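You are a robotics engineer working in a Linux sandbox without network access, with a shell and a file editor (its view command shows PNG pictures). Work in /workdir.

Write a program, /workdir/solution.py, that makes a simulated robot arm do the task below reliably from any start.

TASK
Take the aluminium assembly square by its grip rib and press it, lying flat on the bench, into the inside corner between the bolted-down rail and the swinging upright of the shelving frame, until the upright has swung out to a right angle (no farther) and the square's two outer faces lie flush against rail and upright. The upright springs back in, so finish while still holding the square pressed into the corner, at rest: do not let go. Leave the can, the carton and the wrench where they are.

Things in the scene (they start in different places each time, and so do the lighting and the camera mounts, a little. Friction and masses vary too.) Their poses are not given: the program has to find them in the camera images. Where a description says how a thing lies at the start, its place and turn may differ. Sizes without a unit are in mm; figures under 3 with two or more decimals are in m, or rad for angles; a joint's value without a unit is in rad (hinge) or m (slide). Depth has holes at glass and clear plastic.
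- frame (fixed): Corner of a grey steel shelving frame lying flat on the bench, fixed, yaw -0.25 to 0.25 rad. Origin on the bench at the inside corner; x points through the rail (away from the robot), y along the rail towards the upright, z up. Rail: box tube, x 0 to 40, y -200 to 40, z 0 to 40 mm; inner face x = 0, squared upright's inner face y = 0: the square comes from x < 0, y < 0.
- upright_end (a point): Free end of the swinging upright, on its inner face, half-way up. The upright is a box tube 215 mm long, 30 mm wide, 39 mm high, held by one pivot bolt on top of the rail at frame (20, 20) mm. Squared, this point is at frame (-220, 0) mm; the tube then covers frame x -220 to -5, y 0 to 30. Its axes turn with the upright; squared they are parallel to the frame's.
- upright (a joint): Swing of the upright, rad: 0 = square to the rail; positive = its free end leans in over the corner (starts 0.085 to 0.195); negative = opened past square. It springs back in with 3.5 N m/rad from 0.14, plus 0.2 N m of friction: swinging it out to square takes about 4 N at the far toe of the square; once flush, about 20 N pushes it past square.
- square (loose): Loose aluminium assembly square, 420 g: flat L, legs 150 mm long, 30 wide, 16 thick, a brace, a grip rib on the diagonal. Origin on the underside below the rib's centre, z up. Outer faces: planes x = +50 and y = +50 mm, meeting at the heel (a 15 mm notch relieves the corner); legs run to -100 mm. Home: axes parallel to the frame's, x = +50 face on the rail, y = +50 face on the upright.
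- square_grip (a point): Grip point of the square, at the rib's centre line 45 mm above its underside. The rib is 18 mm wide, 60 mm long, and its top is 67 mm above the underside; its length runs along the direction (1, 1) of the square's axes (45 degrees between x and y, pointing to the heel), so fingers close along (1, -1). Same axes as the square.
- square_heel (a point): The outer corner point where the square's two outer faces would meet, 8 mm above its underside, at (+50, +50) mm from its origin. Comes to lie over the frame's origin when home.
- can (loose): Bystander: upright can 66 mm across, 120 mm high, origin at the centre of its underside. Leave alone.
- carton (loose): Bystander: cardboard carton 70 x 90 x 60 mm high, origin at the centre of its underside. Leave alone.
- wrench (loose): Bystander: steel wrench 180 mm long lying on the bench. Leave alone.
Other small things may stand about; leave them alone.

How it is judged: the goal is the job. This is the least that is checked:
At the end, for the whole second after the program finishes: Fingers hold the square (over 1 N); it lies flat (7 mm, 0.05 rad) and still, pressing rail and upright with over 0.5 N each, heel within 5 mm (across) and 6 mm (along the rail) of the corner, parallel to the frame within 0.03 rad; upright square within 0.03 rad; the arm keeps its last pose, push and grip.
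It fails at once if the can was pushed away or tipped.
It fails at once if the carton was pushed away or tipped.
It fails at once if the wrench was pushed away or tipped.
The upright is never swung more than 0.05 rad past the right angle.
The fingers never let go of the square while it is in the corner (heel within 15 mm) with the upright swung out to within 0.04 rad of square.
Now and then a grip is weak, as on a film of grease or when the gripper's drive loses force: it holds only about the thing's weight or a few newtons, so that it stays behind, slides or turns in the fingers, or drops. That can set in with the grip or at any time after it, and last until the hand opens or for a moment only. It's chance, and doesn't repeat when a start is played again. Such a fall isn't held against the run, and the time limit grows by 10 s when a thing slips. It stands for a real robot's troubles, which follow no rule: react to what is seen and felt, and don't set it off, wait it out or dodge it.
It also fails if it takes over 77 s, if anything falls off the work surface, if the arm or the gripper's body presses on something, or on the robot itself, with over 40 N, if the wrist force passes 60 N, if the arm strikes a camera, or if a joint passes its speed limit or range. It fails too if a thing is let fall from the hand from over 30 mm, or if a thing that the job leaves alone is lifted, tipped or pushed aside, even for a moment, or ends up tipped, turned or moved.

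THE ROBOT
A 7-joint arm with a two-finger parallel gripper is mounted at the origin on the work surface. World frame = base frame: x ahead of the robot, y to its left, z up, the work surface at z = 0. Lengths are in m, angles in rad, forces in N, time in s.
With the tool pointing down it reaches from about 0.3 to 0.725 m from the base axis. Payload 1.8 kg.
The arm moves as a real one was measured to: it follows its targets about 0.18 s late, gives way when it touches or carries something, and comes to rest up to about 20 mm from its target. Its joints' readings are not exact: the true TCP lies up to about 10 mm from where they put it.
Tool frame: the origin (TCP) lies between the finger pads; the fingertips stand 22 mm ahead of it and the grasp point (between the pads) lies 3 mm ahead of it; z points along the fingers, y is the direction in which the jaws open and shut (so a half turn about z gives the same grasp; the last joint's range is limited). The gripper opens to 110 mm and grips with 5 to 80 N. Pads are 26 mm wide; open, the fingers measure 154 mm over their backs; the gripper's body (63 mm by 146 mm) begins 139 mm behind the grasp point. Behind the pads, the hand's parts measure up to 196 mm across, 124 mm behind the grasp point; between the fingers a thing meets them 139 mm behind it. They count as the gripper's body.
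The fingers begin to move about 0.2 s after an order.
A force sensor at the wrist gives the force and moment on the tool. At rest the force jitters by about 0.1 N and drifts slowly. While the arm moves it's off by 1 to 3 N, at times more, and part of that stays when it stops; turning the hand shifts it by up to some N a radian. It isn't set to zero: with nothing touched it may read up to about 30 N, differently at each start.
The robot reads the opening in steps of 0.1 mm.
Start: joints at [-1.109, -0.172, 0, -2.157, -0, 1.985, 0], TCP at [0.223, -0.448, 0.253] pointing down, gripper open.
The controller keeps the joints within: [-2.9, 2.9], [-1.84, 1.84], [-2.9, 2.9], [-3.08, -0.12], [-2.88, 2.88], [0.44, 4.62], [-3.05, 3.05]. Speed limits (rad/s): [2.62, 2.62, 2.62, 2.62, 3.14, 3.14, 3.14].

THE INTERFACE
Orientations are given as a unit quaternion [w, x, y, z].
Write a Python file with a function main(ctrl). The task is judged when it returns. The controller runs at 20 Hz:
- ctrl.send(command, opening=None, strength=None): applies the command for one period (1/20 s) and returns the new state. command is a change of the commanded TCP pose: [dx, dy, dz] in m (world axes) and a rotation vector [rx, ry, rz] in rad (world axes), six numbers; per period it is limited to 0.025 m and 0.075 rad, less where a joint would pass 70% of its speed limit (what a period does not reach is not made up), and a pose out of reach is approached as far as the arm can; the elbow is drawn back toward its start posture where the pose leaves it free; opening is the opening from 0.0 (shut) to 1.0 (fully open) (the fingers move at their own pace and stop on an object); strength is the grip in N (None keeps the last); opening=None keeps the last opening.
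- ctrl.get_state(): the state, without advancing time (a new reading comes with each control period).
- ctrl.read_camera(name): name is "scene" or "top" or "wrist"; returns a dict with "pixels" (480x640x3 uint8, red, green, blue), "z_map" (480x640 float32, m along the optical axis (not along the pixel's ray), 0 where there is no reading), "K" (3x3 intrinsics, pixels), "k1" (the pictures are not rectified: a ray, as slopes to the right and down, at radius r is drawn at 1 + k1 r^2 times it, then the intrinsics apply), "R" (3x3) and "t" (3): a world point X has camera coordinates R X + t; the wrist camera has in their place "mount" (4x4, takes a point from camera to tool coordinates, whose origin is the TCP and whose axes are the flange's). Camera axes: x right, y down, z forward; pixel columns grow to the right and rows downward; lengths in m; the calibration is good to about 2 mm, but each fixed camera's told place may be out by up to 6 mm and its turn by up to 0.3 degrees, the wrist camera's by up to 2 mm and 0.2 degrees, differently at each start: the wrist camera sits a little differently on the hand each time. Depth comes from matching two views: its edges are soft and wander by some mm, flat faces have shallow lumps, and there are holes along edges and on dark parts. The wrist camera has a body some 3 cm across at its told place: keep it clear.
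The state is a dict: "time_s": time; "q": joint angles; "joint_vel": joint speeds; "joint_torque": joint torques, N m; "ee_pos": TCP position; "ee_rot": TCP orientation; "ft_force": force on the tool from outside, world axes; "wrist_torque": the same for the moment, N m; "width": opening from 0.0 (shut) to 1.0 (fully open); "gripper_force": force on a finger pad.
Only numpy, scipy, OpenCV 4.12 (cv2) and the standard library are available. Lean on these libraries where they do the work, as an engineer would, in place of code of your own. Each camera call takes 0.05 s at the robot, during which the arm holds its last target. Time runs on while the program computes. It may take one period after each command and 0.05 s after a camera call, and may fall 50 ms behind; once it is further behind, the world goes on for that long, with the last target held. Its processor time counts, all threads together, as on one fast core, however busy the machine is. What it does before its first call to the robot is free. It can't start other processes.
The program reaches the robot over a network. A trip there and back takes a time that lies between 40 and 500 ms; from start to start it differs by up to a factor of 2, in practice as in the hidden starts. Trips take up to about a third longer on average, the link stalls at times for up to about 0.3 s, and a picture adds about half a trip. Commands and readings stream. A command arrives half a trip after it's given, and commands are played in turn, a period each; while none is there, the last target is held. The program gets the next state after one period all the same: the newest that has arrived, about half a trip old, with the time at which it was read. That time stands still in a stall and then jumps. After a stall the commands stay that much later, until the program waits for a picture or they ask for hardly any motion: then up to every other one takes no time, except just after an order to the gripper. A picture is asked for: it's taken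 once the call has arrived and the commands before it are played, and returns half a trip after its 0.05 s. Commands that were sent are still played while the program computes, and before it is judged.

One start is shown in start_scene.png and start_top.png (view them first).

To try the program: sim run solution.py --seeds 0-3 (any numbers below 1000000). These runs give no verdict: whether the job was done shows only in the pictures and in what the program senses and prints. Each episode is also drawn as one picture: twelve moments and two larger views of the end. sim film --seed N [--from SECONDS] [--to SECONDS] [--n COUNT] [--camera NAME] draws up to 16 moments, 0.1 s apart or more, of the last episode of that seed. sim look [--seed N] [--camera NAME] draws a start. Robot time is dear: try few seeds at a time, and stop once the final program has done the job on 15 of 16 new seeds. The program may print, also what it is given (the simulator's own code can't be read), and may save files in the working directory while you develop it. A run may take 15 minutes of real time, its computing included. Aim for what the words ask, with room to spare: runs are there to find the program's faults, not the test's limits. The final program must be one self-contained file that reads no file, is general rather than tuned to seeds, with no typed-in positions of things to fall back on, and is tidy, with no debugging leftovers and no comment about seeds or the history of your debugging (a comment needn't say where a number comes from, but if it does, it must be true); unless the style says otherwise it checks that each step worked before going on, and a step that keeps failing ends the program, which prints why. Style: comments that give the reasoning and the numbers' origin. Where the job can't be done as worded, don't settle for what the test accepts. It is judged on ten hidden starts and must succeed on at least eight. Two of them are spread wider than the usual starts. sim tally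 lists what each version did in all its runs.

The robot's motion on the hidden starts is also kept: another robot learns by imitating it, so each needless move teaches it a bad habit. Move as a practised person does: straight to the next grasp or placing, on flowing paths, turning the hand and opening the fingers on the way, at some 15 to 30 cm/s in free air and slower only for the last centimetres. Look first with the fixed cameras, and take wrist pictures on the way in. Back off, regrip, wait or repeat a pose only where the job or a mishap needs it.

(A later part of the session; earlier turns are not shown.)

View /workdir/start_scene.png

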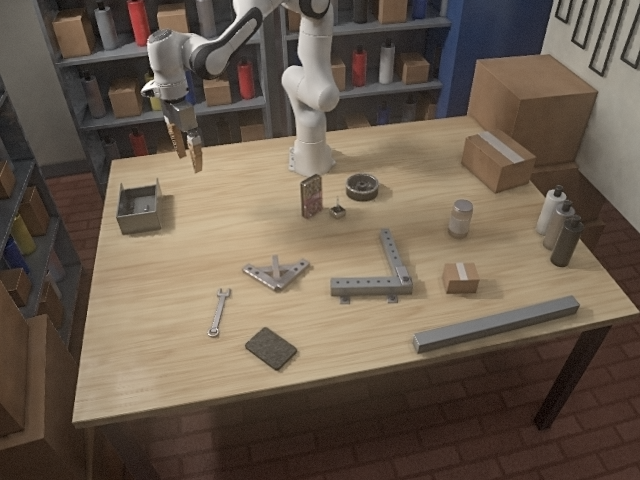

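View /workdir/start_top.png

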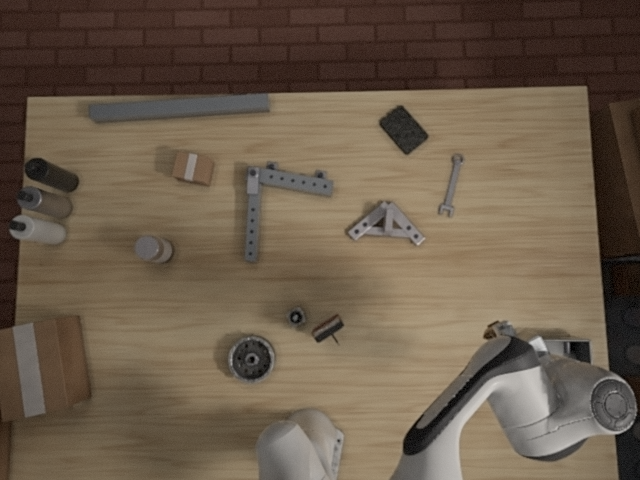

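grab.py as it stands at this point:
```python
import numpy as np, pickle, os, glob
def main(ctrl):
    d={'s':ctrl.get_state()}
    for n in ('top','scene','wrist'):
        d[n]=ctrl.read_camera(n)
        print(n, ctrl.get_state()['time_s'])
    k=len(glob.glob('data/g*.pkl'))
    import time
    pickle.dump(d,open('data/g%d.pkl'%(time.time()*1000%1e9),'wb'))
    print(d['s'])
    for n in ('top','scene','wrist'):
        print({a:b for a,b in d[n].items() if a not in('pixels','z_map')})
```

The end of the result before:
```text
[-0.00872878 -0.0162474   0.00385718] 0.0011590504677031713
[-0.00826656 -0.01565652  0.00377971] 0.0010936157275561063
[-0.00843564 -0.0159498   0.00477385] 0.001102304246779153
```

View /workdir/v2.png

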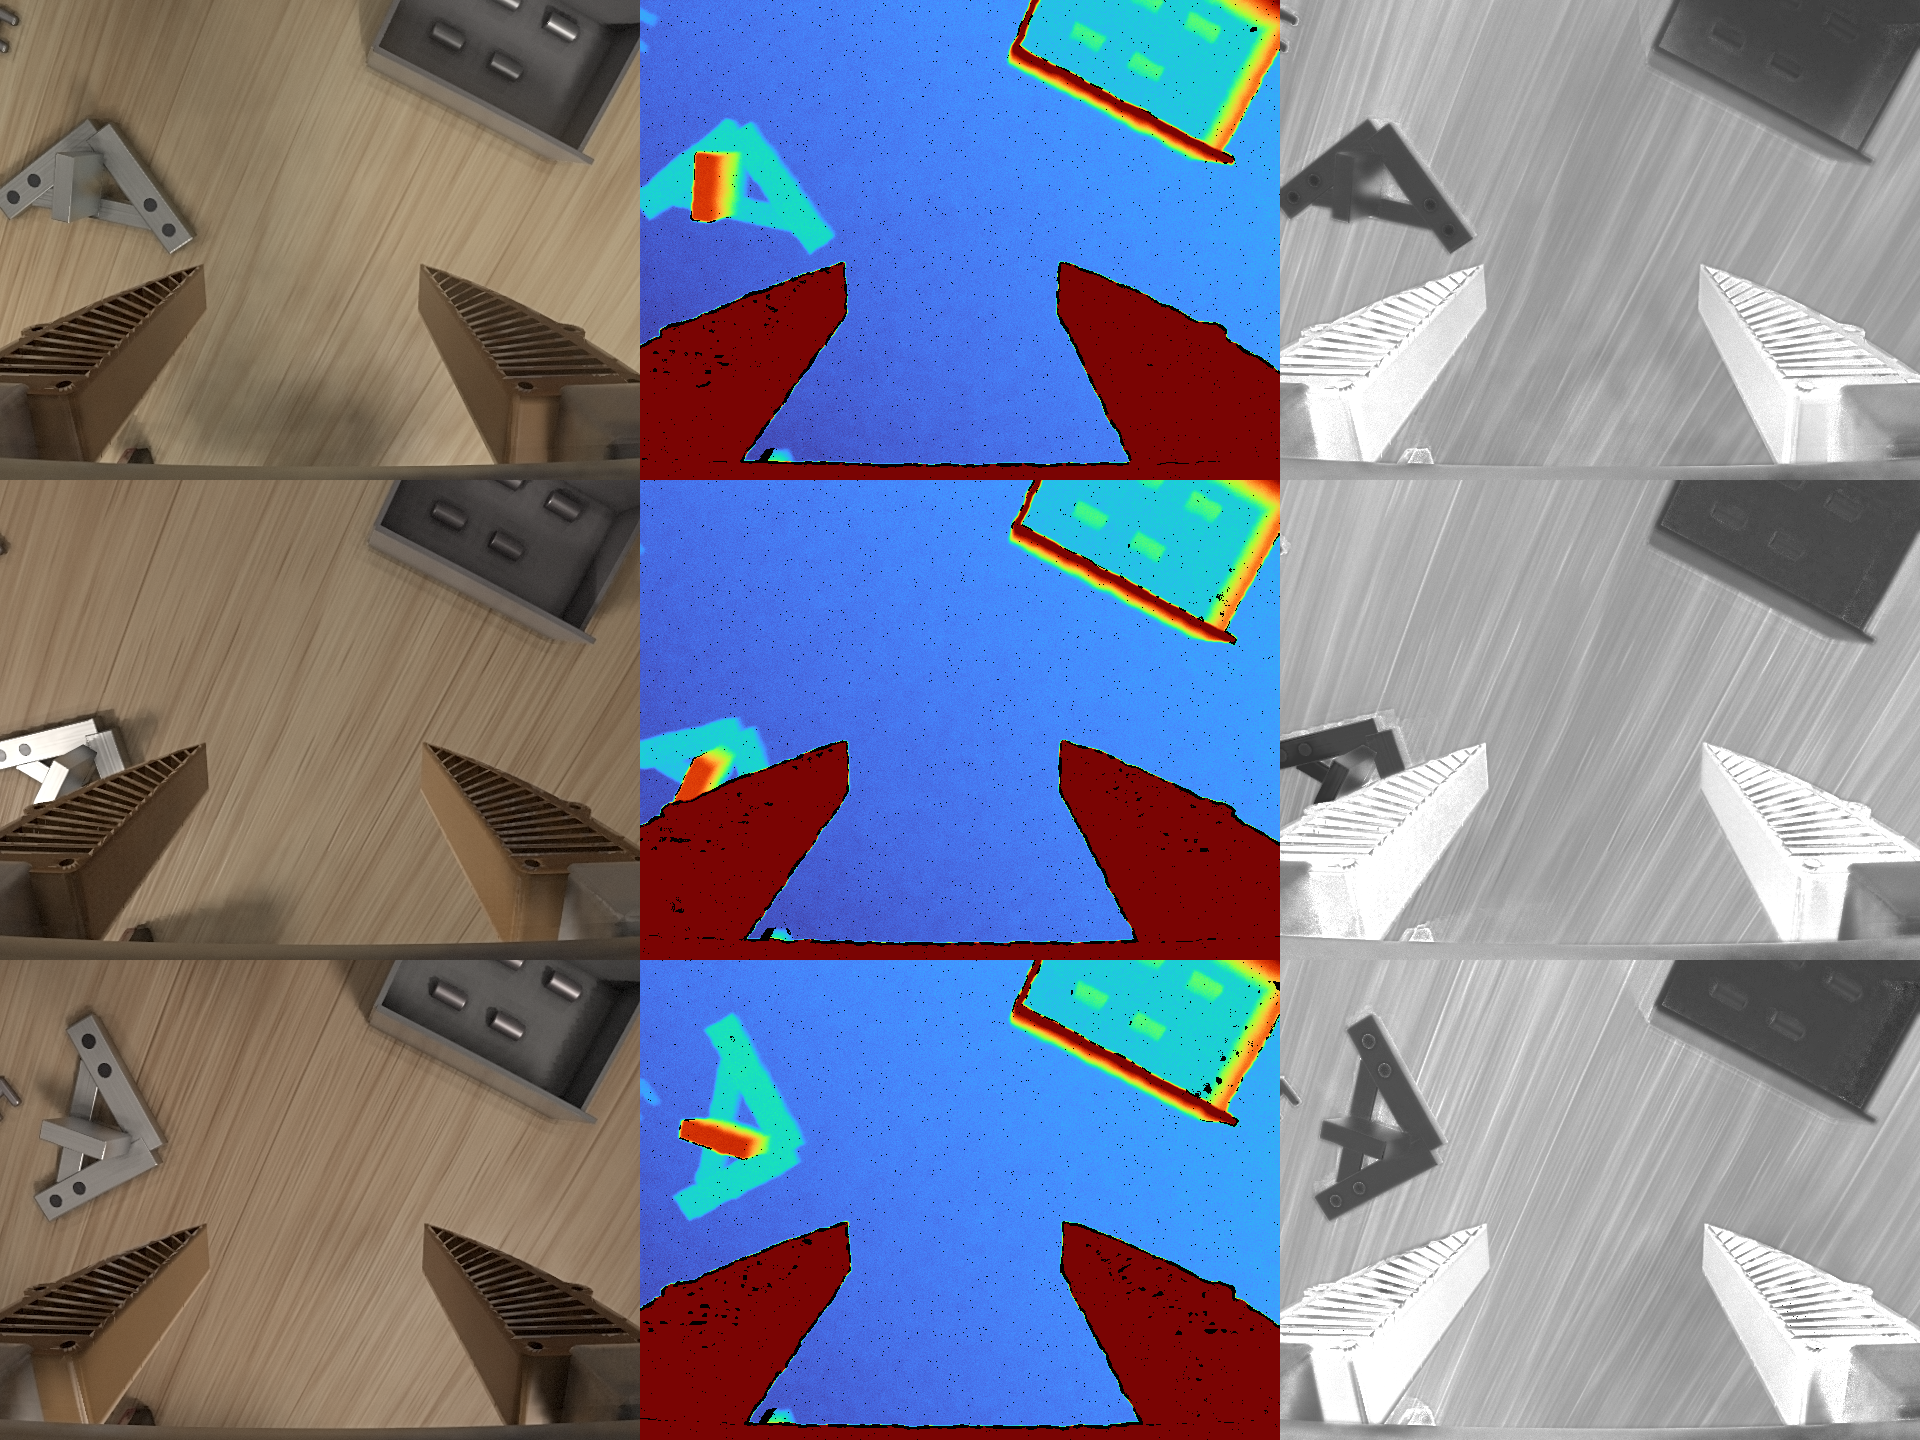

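```bash
cd /workdir; cat > perc.py <<'E'
import cv2
import numpy as np
from scipy.ndimage import map_coordinates
from scipy.optimize import least_squares
from scipy.spatial.transform import Rotation

cv2.setNumThreads(1)
MM = 1e-3


# ---------------------------------------------------------------- poses (4x4 matrices)

def pose(xyz=(0, 0, 0), rotvec=(0, 0, 0)):
    T = np.eye(4)
    T[:3, :3] = cv2.Rodrigues(np.asarray(rotvec, float))[0]
    T[:3, 3] = xyz
    return T


def flat(x, y, yaw, z=0.0):
    return pose((x, y, z), (0, 0, yaw))


def apply(T, points):
    return np.asarray(points) @ T[:3, :3].T + T[:3, 3]


def yaw_of(T):
    return np.arctan2(T[1, 0], T[0, 0])


def tilt_of(T):
    return np.arccos(min(1.0, abs(T[2, 2])))


def wrap(angle):
    return (angle + np.pi) % (2 * np.pi) - np.pi


def rotvec_of(R):
    return Rotation.from_matrix(R).as_rotvec()


inv = np.linalg.inv


# ---------------------------------------------------------------- shapes

class Shape:
    """Points on a part's top faces and along their edges, in the part's own axes."""

    def __init__(self, *faces):
        """Each face is (height, outline running anticlockwise), in mm; None leaves a side out."""
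        edge, normal = [], []
        for height, outline in faces:
            for a, b in zip(outline, outline[1:]):
                if a is None or b is None:
                    continue
                a, b = np.array(a, float), np.array(b, float)
                length = np.linalg.norm(b - a)
                along = (b - a) / length
                for s in np.linspace(4, length - 4, max(2, int(length / 5))):
                    edge.append([*(a + s * along), height])
                    normal.append([along[1], -along[0], 0.0])
        self.edge = np.array(edge) * MM
        self.normal = np.array(normal)
        self.inner = self.edge - 5 * MM * self.normal


def diagonal(along, across):
    return (along - across) / np.sqrt(2), (along + across) / np.sqrt(2)


LEG_TOP, RIB_TOP = 16, 67
LEGS = (LEG_TOP, [(20, -65), (20, -100), (50, -100), (50, 35), (35, 35), (35, 50),
                  (-100, 50), (-100, 20), (-65, 20)])
RIB = (RIB_TOP, [diagonal(*p) for p in ((-30, -9), (30, -9), (30, 9), (-30, 9), (-30, -9))])
SQUARE = Shape(LEGS, RIB)
RAIL = Shape((40, [(0, -25), (0, -200), (40, -200), (40, -5)]))
UPRIGHT = Shape((39, [(-45, 30), (-220, 30), (-220, 0), (-45, 0)]))


def swing(angle):
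    """The upright's axes in the frame's: a turn about the pivot bolt at (20, 20) mm."""
    return flat(20 * MM, 20 * MM, angle) @ flat(-20 * MM, -20 * MM, 0)


# ---------------------------------------------------------------- pictures

class View:
    """One colour and depth picture, with the camera's pose corrected so that the bench is z = 0."""

    CELL = 3 * MM
    LOW, HIGH = np.array([0.1, -0.7]), np.array([0.9, 0.5])

    def __init__(self, shot, tool=None):
        self.K, self.k1, self.depth = shot["K"], shot["k1"], shot["z_map"]
        self.pixels = shot["pixels"]
        if tool is None:
            T = np.eye(4)
            T[:3, :3], T[:3, 3] = shot["R"], shot["t"]
            T, step = inv(T), 1
        else:
            T, step = tool @ shot["mount"], 2
        z = self.depth[::step, ::step]
        v, u = np.nonzero(z > 0)
        ray = (np.c_[u, v] * step - self.K[:2, 2]) / self.K[0, 0]
        r2 = drawn = (ray ** 2).sum(1)
        for _ in range(3):
            r2 = drawn / (1 + self.k1 * r2) ** 2
        cloud = apply(T, np.c_[ray / (1 + self.k1 * r2)[:, None], np.ones(len(u))] * z[v, u, None])
        cloud = cloud[((cloud[:, :2] > self.LOW) & (cloud[:, :2] < self.HIGH)).all(1)]
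        self.level = self._level(cloud[::11], None if tool is None else tool[:3, 3])
        self.cloud = apply(self.level, cloud)
        self.camera = self.level @ T
        self.to_camera = inv(self.camera)
        self.tool = None if tool is None else self.level @ tool

    @staticmethod
    def _level(cloud, pivot):
        near = cloud[np.abs(cloud[:, 2]) < 0.04]
        A = np.c_[near[:, :2], np.ones(len(near))]
        plane = np.array([0, 0, np.percentile(near[:, 2], 35)])
        for band in (10 * MM, 6 * MM, 4 * MM, 3 * MM):
            on = np.abs(A @ plane - near[:, 2]) < band
            plane = np.linalg.lstsq(A[on], near[on, 2], rcond=None)[0]
        foot = np.array([*near[:, :2].mean(0), 0.0])
        foot[2] = plane @ [foot[0], foot[1], 1]
        if pivot is None:
            pivot = foot
        L = pose(pivot, (-plane[1], plane[0], 0)) @ pose(-pivot)
        L[2, 3] -= apply(L, foot)[2]
        return L

    def heights(self, ceiling):
        """Plan view of the highest point under the ceiling in each cell; NaN where none is seen."""
        points = self.cloud[self.cloud[:, 2] < ceiling]
        grid = np.full(np.ceil((self.HIGH - self.LOW) / self.CELL).astype(int) + 1, np.nan, np.float32)
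        points = points[np.argsort(points[:, 2])]
        grid[self.cells(points[:, :2], grid)] = points[:, 2]
        return grid

    @classmethod
    def cells(cls, xy, grid):
        index = np.rint((xy - cls.LOW) / cls.CELL).astype(np.int32)
        return index[..., 0].clip(0, grid.shape[0] - 1), index[..., 1].clip(0, grid.shape[1] - 1)

    def project(self, points):
        p = apply(self.to_camera, points)
        ray = p[:, :2] / p[:, 2:]
        return ray * (1 + self.k1 * (ray ** 2).sum(1, keepdims=True)) * self.K[0, 0] + self.K[:2, 2], p[:, 2]

    def measured(self, points):
        """The surface points that the depth picture shows in the direction of the given ones."""
        uv, z = self.project(points)
        seen = map_coordinates(self.depth, uv.T[::-1], order=0)
        eye = self.camera[:3, 3]
        return eye + (points - eye) * np.where(seen > 0, seen / z, np.nan)[:, None]

    def edges(self, points, normals, reach):
        """The strongest colour step across each edge point, within reach: its pixel and normal."""
        uv, z = self.project(points)
        along = self.project(points + MM * np.cross(normals, [0, 0, 1]))[0] - uv
        across = np.c_[along[:, 1], -along[:, 0]] / np.linalg.norm(along, axis=1, keepdims=True)
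        half = max(2.0, reach * self.K[0, 0] / np.median(z))
        steps = np.arange(-half - 1, half + 1.01, 0.5)
        strip = 0
        for side in (-1.0, 0.0, 1.0):
            at = (uv + side * across[:, ::-1] * [1, -1])[:, None] + steps[:, None] * across[:, None]
            strip = strip + cv2.remap(self.pixels, at.astype(np.float32), None, cv2.INTER_LINEAR).astype(float)
        bright = np.log(strip.sum(2) + 30)
        warm = np.log(strip[..., 0] + 10) - np.log(strip[..., 2] + 10)
        step = np.hypot(bright[:, 4:] - bright[:, :-4], 3 * (warm[:, 4:] - warm[:, :-4]))
        best = step.argmax(1).clip(1, step.shape[1] - 2)
        a, b, c = (step[np.arange(len(uv)), best + i] for i in (-1, 0, 1))
        found = (b >= a) & (b >= c) & (b > 0.08)
        offset = steps[best + 2] + 0.25 * (a - c) / np.minimum(a - 2 * b + c, -1e-9)
        return uv + offset[:, None] * across, across, found


def search(grid, shapes, centres, yaws, lift=0.0):
    """Best plan-view pose of the (shape, pose) pairs among the given centres and yaws."""
    inner = np.vstack([apply(T, s.inner[::3]) for s, T in shapes])
    outer = np.vstack([apply(T, (s.edge + 6 * MM * s.normal)[::3]) for s, T in shapes])
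    points = np.vstack([inner, outer]).astype(np.float32)
    top, n = points[:, 2] + lift, len(inner)
    best = (-np.inf, None)
    for yaw in yaws:
        xy = apply(flat(0, 0, yaw), points)[:, :2]
        rise = grid[View.cells(centres[:, None] + xy, grid)] - top
        score = (np.abs(rise[:, :n]) < 7 * MM).sum(1) - (rise[:, :n] < -8 * MM).sum(1) \
            - (np.abs(rise[:, n:]) < 7 * MM).sum(1)
        i = score.argmax()
        if score[i] / n > best[0]:
            best = (score[i] / n, flat(*centres[i], yaw, lift))
    return best


def around(T, radius, turn):
    span = np.arange(-radius, radius + 1e-6, 2 * MM)
    centres = T[:2, 3] + np.stack(np.meshgrid(span, span), -1).reshape(-1, 2)
    return centres, yaw_of(T) + np.arange(-turn, turn + 1e-6, 0.02)


def cells_at(grid, height):
    at = np.abs(grid - height) < 7 * MM
    at = cv2.erode(cv2.morphologyEx(at.astype(np.uint8), cv2.MORPH_CLOSE, np.ones((2, 2))), np.ones((3, 3)))
    return View.LOW + View.CELL * 2 * np.argwhere(at[::2, ::2])


def fit(view, place, count):
    """Refine the count parameters of place(p) -> [(shape, pose)] on colour edges and face depths."""
    p = np.zeros(count)
    for reach in (4 * MM, 2 * MM, 1.2 * MM):
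        matches = []
        for shape, T in place(p):
            surface = view.measured(apply(T, shape.inner))
            gap = apply(inv(T), surface)[:, 2] - shape.inner[:, 2]
            on = np.abs(gap) < 7 * MM
            uv, across, found = view.edges(apply(T, shape.edge), shape.normal @ T[:3, :3].T, reach)
            clear = ~(apply(inv(T), view.measured(apply(T, shape.edge + 3 * MM * shape.normal)))[:, 2]
                      > shape.edge[:, 2] + 7 * MM)
            use = on & found & clear
            matches.append((use, uv[use], across[use], on, surface[on]))

        def residuals(q):
            out = [0.3 * q / 0.01]
            for (shape, T), (use, uv, across, on, surface) in zip(place(q), matches):
                out.append(((view.project(apply(T, shape.edge[use]))[0] - uv) * across).sum(1))
                out.append(((surface - T[:3, 3]) @ T[:3, 2] - shape.inner[on, 2]) / (2 * MM))
            return np.concatenate(out)

        p = least_squares(residuals, p, loss="soft_l1", f_scale=0.4, x_scale=0.01, max_nfev=6).x
    support = []
    for (shape, T), (use, uv, across, _, _) in zip(place(p), matches):
        miss = ((view.project(apply(T, shape.edge[use]))[0] - uv) * across).sum(1)
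        support.append((np.abs(miss) < 1.0).sum() / len(shape.edge))
    return p, min(support)


def fit_square(view, guess, free=False):
    def place(p):
        move = pose(p[:3], p[3:] * 10) if free else flat(p[0], p[1], p[2] * 10)
        return [(SQUARE, guess @ move)]
    p, support = fit(view, place, 6 if free else 3)
    return place(p)[0][1], support


def fit_frame(view, guess, angle):
    def place(p):
        T = guess @ flat(p[0], p[1], p[2] * 10)
        return [(RAIL, T), (UPRIGHT, T @ swing(angle + p[3] * 10))]
    p, support = fit(view, place, 4)
    return place(p)[0][1], angle + p[3] * 10, support


def find_square(view, near=None):
    grid = view.heights(0.085)
    if near is None:
        _, near = search(grid, [(SQUARE, np.eye(4))], cells_at(grid, RIB_TOP * MM), np.arange(0, 2 * np.pi, 0.12))
        span = (8 * MM, 0.08)
    else:
        span = (20 * MM, 0.06)
    score, guess = search(grid, [(SQUARE, np.eye(4))], *around(near, *span))
    return (*fit_square(view, guess), score)


def find_frame(view, near=None, angle=0.14):
    grid = view.heights(0.05)
    if near is None:
        mid = flat(-20 * MM, 100 * MM, 0)
        _, T = search(grid, [(RAIL, mid), (UPRIGHT, mid @ swing(angle))], cells_at(grid, 40 * MM), np.arange(-0.48, 0.49, 0.06))
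        near = T @ mid
        score, guess, angle = max(((*search(grid, [(RAIL, np.eye(4)), (UPRIGHT, swing(a))], *around(near, 10 * MM, 0.06)), a)
                               for a in (0.09, 0.115, 0.14, 0.165, 0.19)), key=lambda r: r[0])
    else:
        score, guess = search(grid, [(RAIL, np.eye(4)), (UPRIGHT, swing(angle))], *around(near, 20 * MM, 0.04))
    return (*fit_frame(view, guess, angle), score)
E
cat > dv.py <<'E'
from perc import *
def draw(view,shapes,box=None,s=3):
    im=cv2.resize(view.pixels[:,:,::-1],None,fx=s,fy=s,interpolation=cv2.INTER_CUBIC);al=[]
    for sh,T in shapes:
        uv=view.project(apply(T,sh.edge))[0];al.append(uv)
        for p in uv: cv2.circle(im,tuple(np.rint((p+.5)*s-.5).astype(int).tolist()),1,(0,0,255),-1)
    if box:
        c=np.vstack(al);c=((c.min(0)+c.max(0))/2*s).astype(int);x=np.clip(c[0]-box[0]//2,0,640*s-box[0]);y=np.clip(c[1]-box[1]//2,0,480*s-box[1]);im=im[y:y+box[1],x:x+box[0]]
    return im
def tool_of(s):
    T=np.eye(4);T[:3,:3]=Rotation.from_quat(np.roll(s['ee_rot'],-1)).as_matrix();T[:3,3]=s['ee_pos'];return T
def f(T): return np.round([*T[:3,3]*1000,yaw_of(T)*1000,tilt_of(T)*1000],1)
E
cat > t1.py <<'E'
from dv import *
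import glob,pickle,time
np.set_printoptions(suppress=True)
o=[];w=[]
for fn in sorted(glob.glob('data/g*.pkl')):
    d=pickle.load(open(fn,'rb'))
    for n in('top','scene'):
        t=time.time();v=View(d[n]);t1=time.time();S,su,sc=find_square(v);t2=time.time();F,a,fu,fc=find_frame(v);t3=time.time()
        print(n,f(S),'%.2f %.2f'%(su,sc),f(F),'%.3f %.2f %.2f'%(a,fu,fc),np.round([t1-t,t2-t1,t3-t2],2))
        if n=='top':S0=S;o.append(draw(v,[(SQUARE,S),(RAIL,F),(UPRIGHT,F@swing(a))],(900,500)))
    v=View(d['wrist'],tool_of(d['s']));S,su,sc=find_square(v,S0);print('   w',f(S),su,sc);w.append(draw(v,[(SQUARE,S)],(640,640)))
cv2.imwrite('v.png',np.vstack([np.hstack(o[i:i+2]) for i in(0,2,4,6)]))
cv2.imwrite('v2.png',np.vstack([np.hstack(w[i:i+3]) for i in(0,5)]))
E
python3 t1.py
```

View /workdir/v.png

View /workdir/v2.png

```text
top [  442.   -363.3     0.  -2123.4     0. ] 0.86 0.87 [628.2  78.2   0.  213.2   0. ] 0.127 0.57 0.87 [0.25 0.07 0.14]
scene [  451.3  -370.4     0.  -2131.3     0. ] 0.52 0.33 [635.5  70.2   0.  224.4   0. ] 0.120 0.59 0.50 [0.17 0.09 0.19]
   w [  441.5  -372.7     0.  -2101.      0. ] 0.8275862068965517 0.9743589743589743
top [  424.2  -207.6     0.  -3020.2     0. ] 0.85 0.92 [ 662.3   47.3    0.  -249.8    0. ] 0.181 0.45 0.87 [0.22 0.13 0.24]
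scene [  419.1  -204.9     0.  -3024.6     0. ] 0.63 0.41 [ 654.6   49.8    0.  -247.3    0. ] 0.186 0.46 0.39 [0.26 0.09 0.17]
   w [  396.2  -214.9     0.  -2993.8     0. ] 0.25862068965517243 0.28205128205128205
top [  424.6  -259.7     0.  -2474.6     0. ] 0.77 0.95 [655.6  52.9   0.   42.7   0. ] 0.093 0.72 0.87 [0.21 0.09 0.2 ]
scene [ 229.1 -643.2    0.  1055.6    0. ] 0.04 0.13 [660.7  56.1   0.   42.2   0. ] 0.098 0.64 0.48 [0.16 0.09 0.18]
   w [  417.6  -258.3     0.  -2456.5     0. ] 0.4827586206896552 0.5641025641025641
top [  462.6  -301.5     0.  -2769.6     0. ] 0.83 0.92 [ 669.9  179.9    0.  -211.1    0. ] 0.162 0.87 0.89 [0.33 0.1  0.19]
scene [ 249.9 -657.8    0.  1582.5    0. ] 0.06 0.03 [ 662.7  186.7    0.  -202.6    0. ] 0.149 0.57 0.46 [0.11 0.11 0.18]
   w [  450.6  -304.8     0.  -2750.8     0. ] 0.5431034482758621 0.6923076923076923
top [ 447.9 -161.6    0.  -148.5    0. ] 0.79 0.67 [ 665.3   53.3    0.  -222.7    0. ] 0.166 0.61 0.91 [0.23 0.09 0.21]
scene [ 239.3 -660.2    0.   633.8    0. ] 0.09 0.13 [ 665.4   52.3    0.  -204.6    0. ] 0.153 0.56 0.41 [0.2 0.1 0.2]
   w [ 443.5 -162.3    0.  -119.8    0. ] 0.23275862068965517 0.3076923076923077
top [ 470.6 -304.9    0.  1415.6    0. ] 0.88 0.95 [ 651.5  165.2    0.  -144.1    0. ] 0.135 0.89 0.94 [0.25 0.11 0.2 ]
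scene [ 229.4 -610.5    0.   838.6    0. ] 0.11 0.10 [ 649.1  171.1    0.  -135.2    0. ] 0.112 0.71 0.43 [0.12 0.11 0.17]
   w [ 465.2 -305.3    0.  1431.1    0. ] 0.6293103448275862 0.717948717948718
top [  450.7  -315.1     0.  -2616.9     0. ] 0.82 0.87 [ 623.5  229.     0.  -122.4    0. ] 0.100 0.83 0.83 [0.22 0.1  0.23]
scene [  453.2  -320.9     0.  -2615.6     0. ] 0.50 0.38 [ 621.3  227.3    0.  -107.8    0. ] 0.099 0.64 0.41 [0.13 0.11 0.21]
   w [  447.2  -320.2     0.  -2592.3     0. ] 0.5775862068965517 0.717948717948718
top [ 438.6 -384.2    0.  2471.3    0. ] 0.86 0.82 [629.8 107.5   0.  -65.6   0. ] 0.199 0.73 0.94 [0.23 0.08 0.12]
scene [ 438.7 -383.1    0.  2468.2    0. ] 0.66 0.31 [630.  110.7   0.  -57.7   0. ] 0.193 0.53 0.41 [0.13 0.07 0.11]
   w [ 435.2 -384.3    0.  2483.9    0. ] 0.8189655172413793 0.9743589743589743
```

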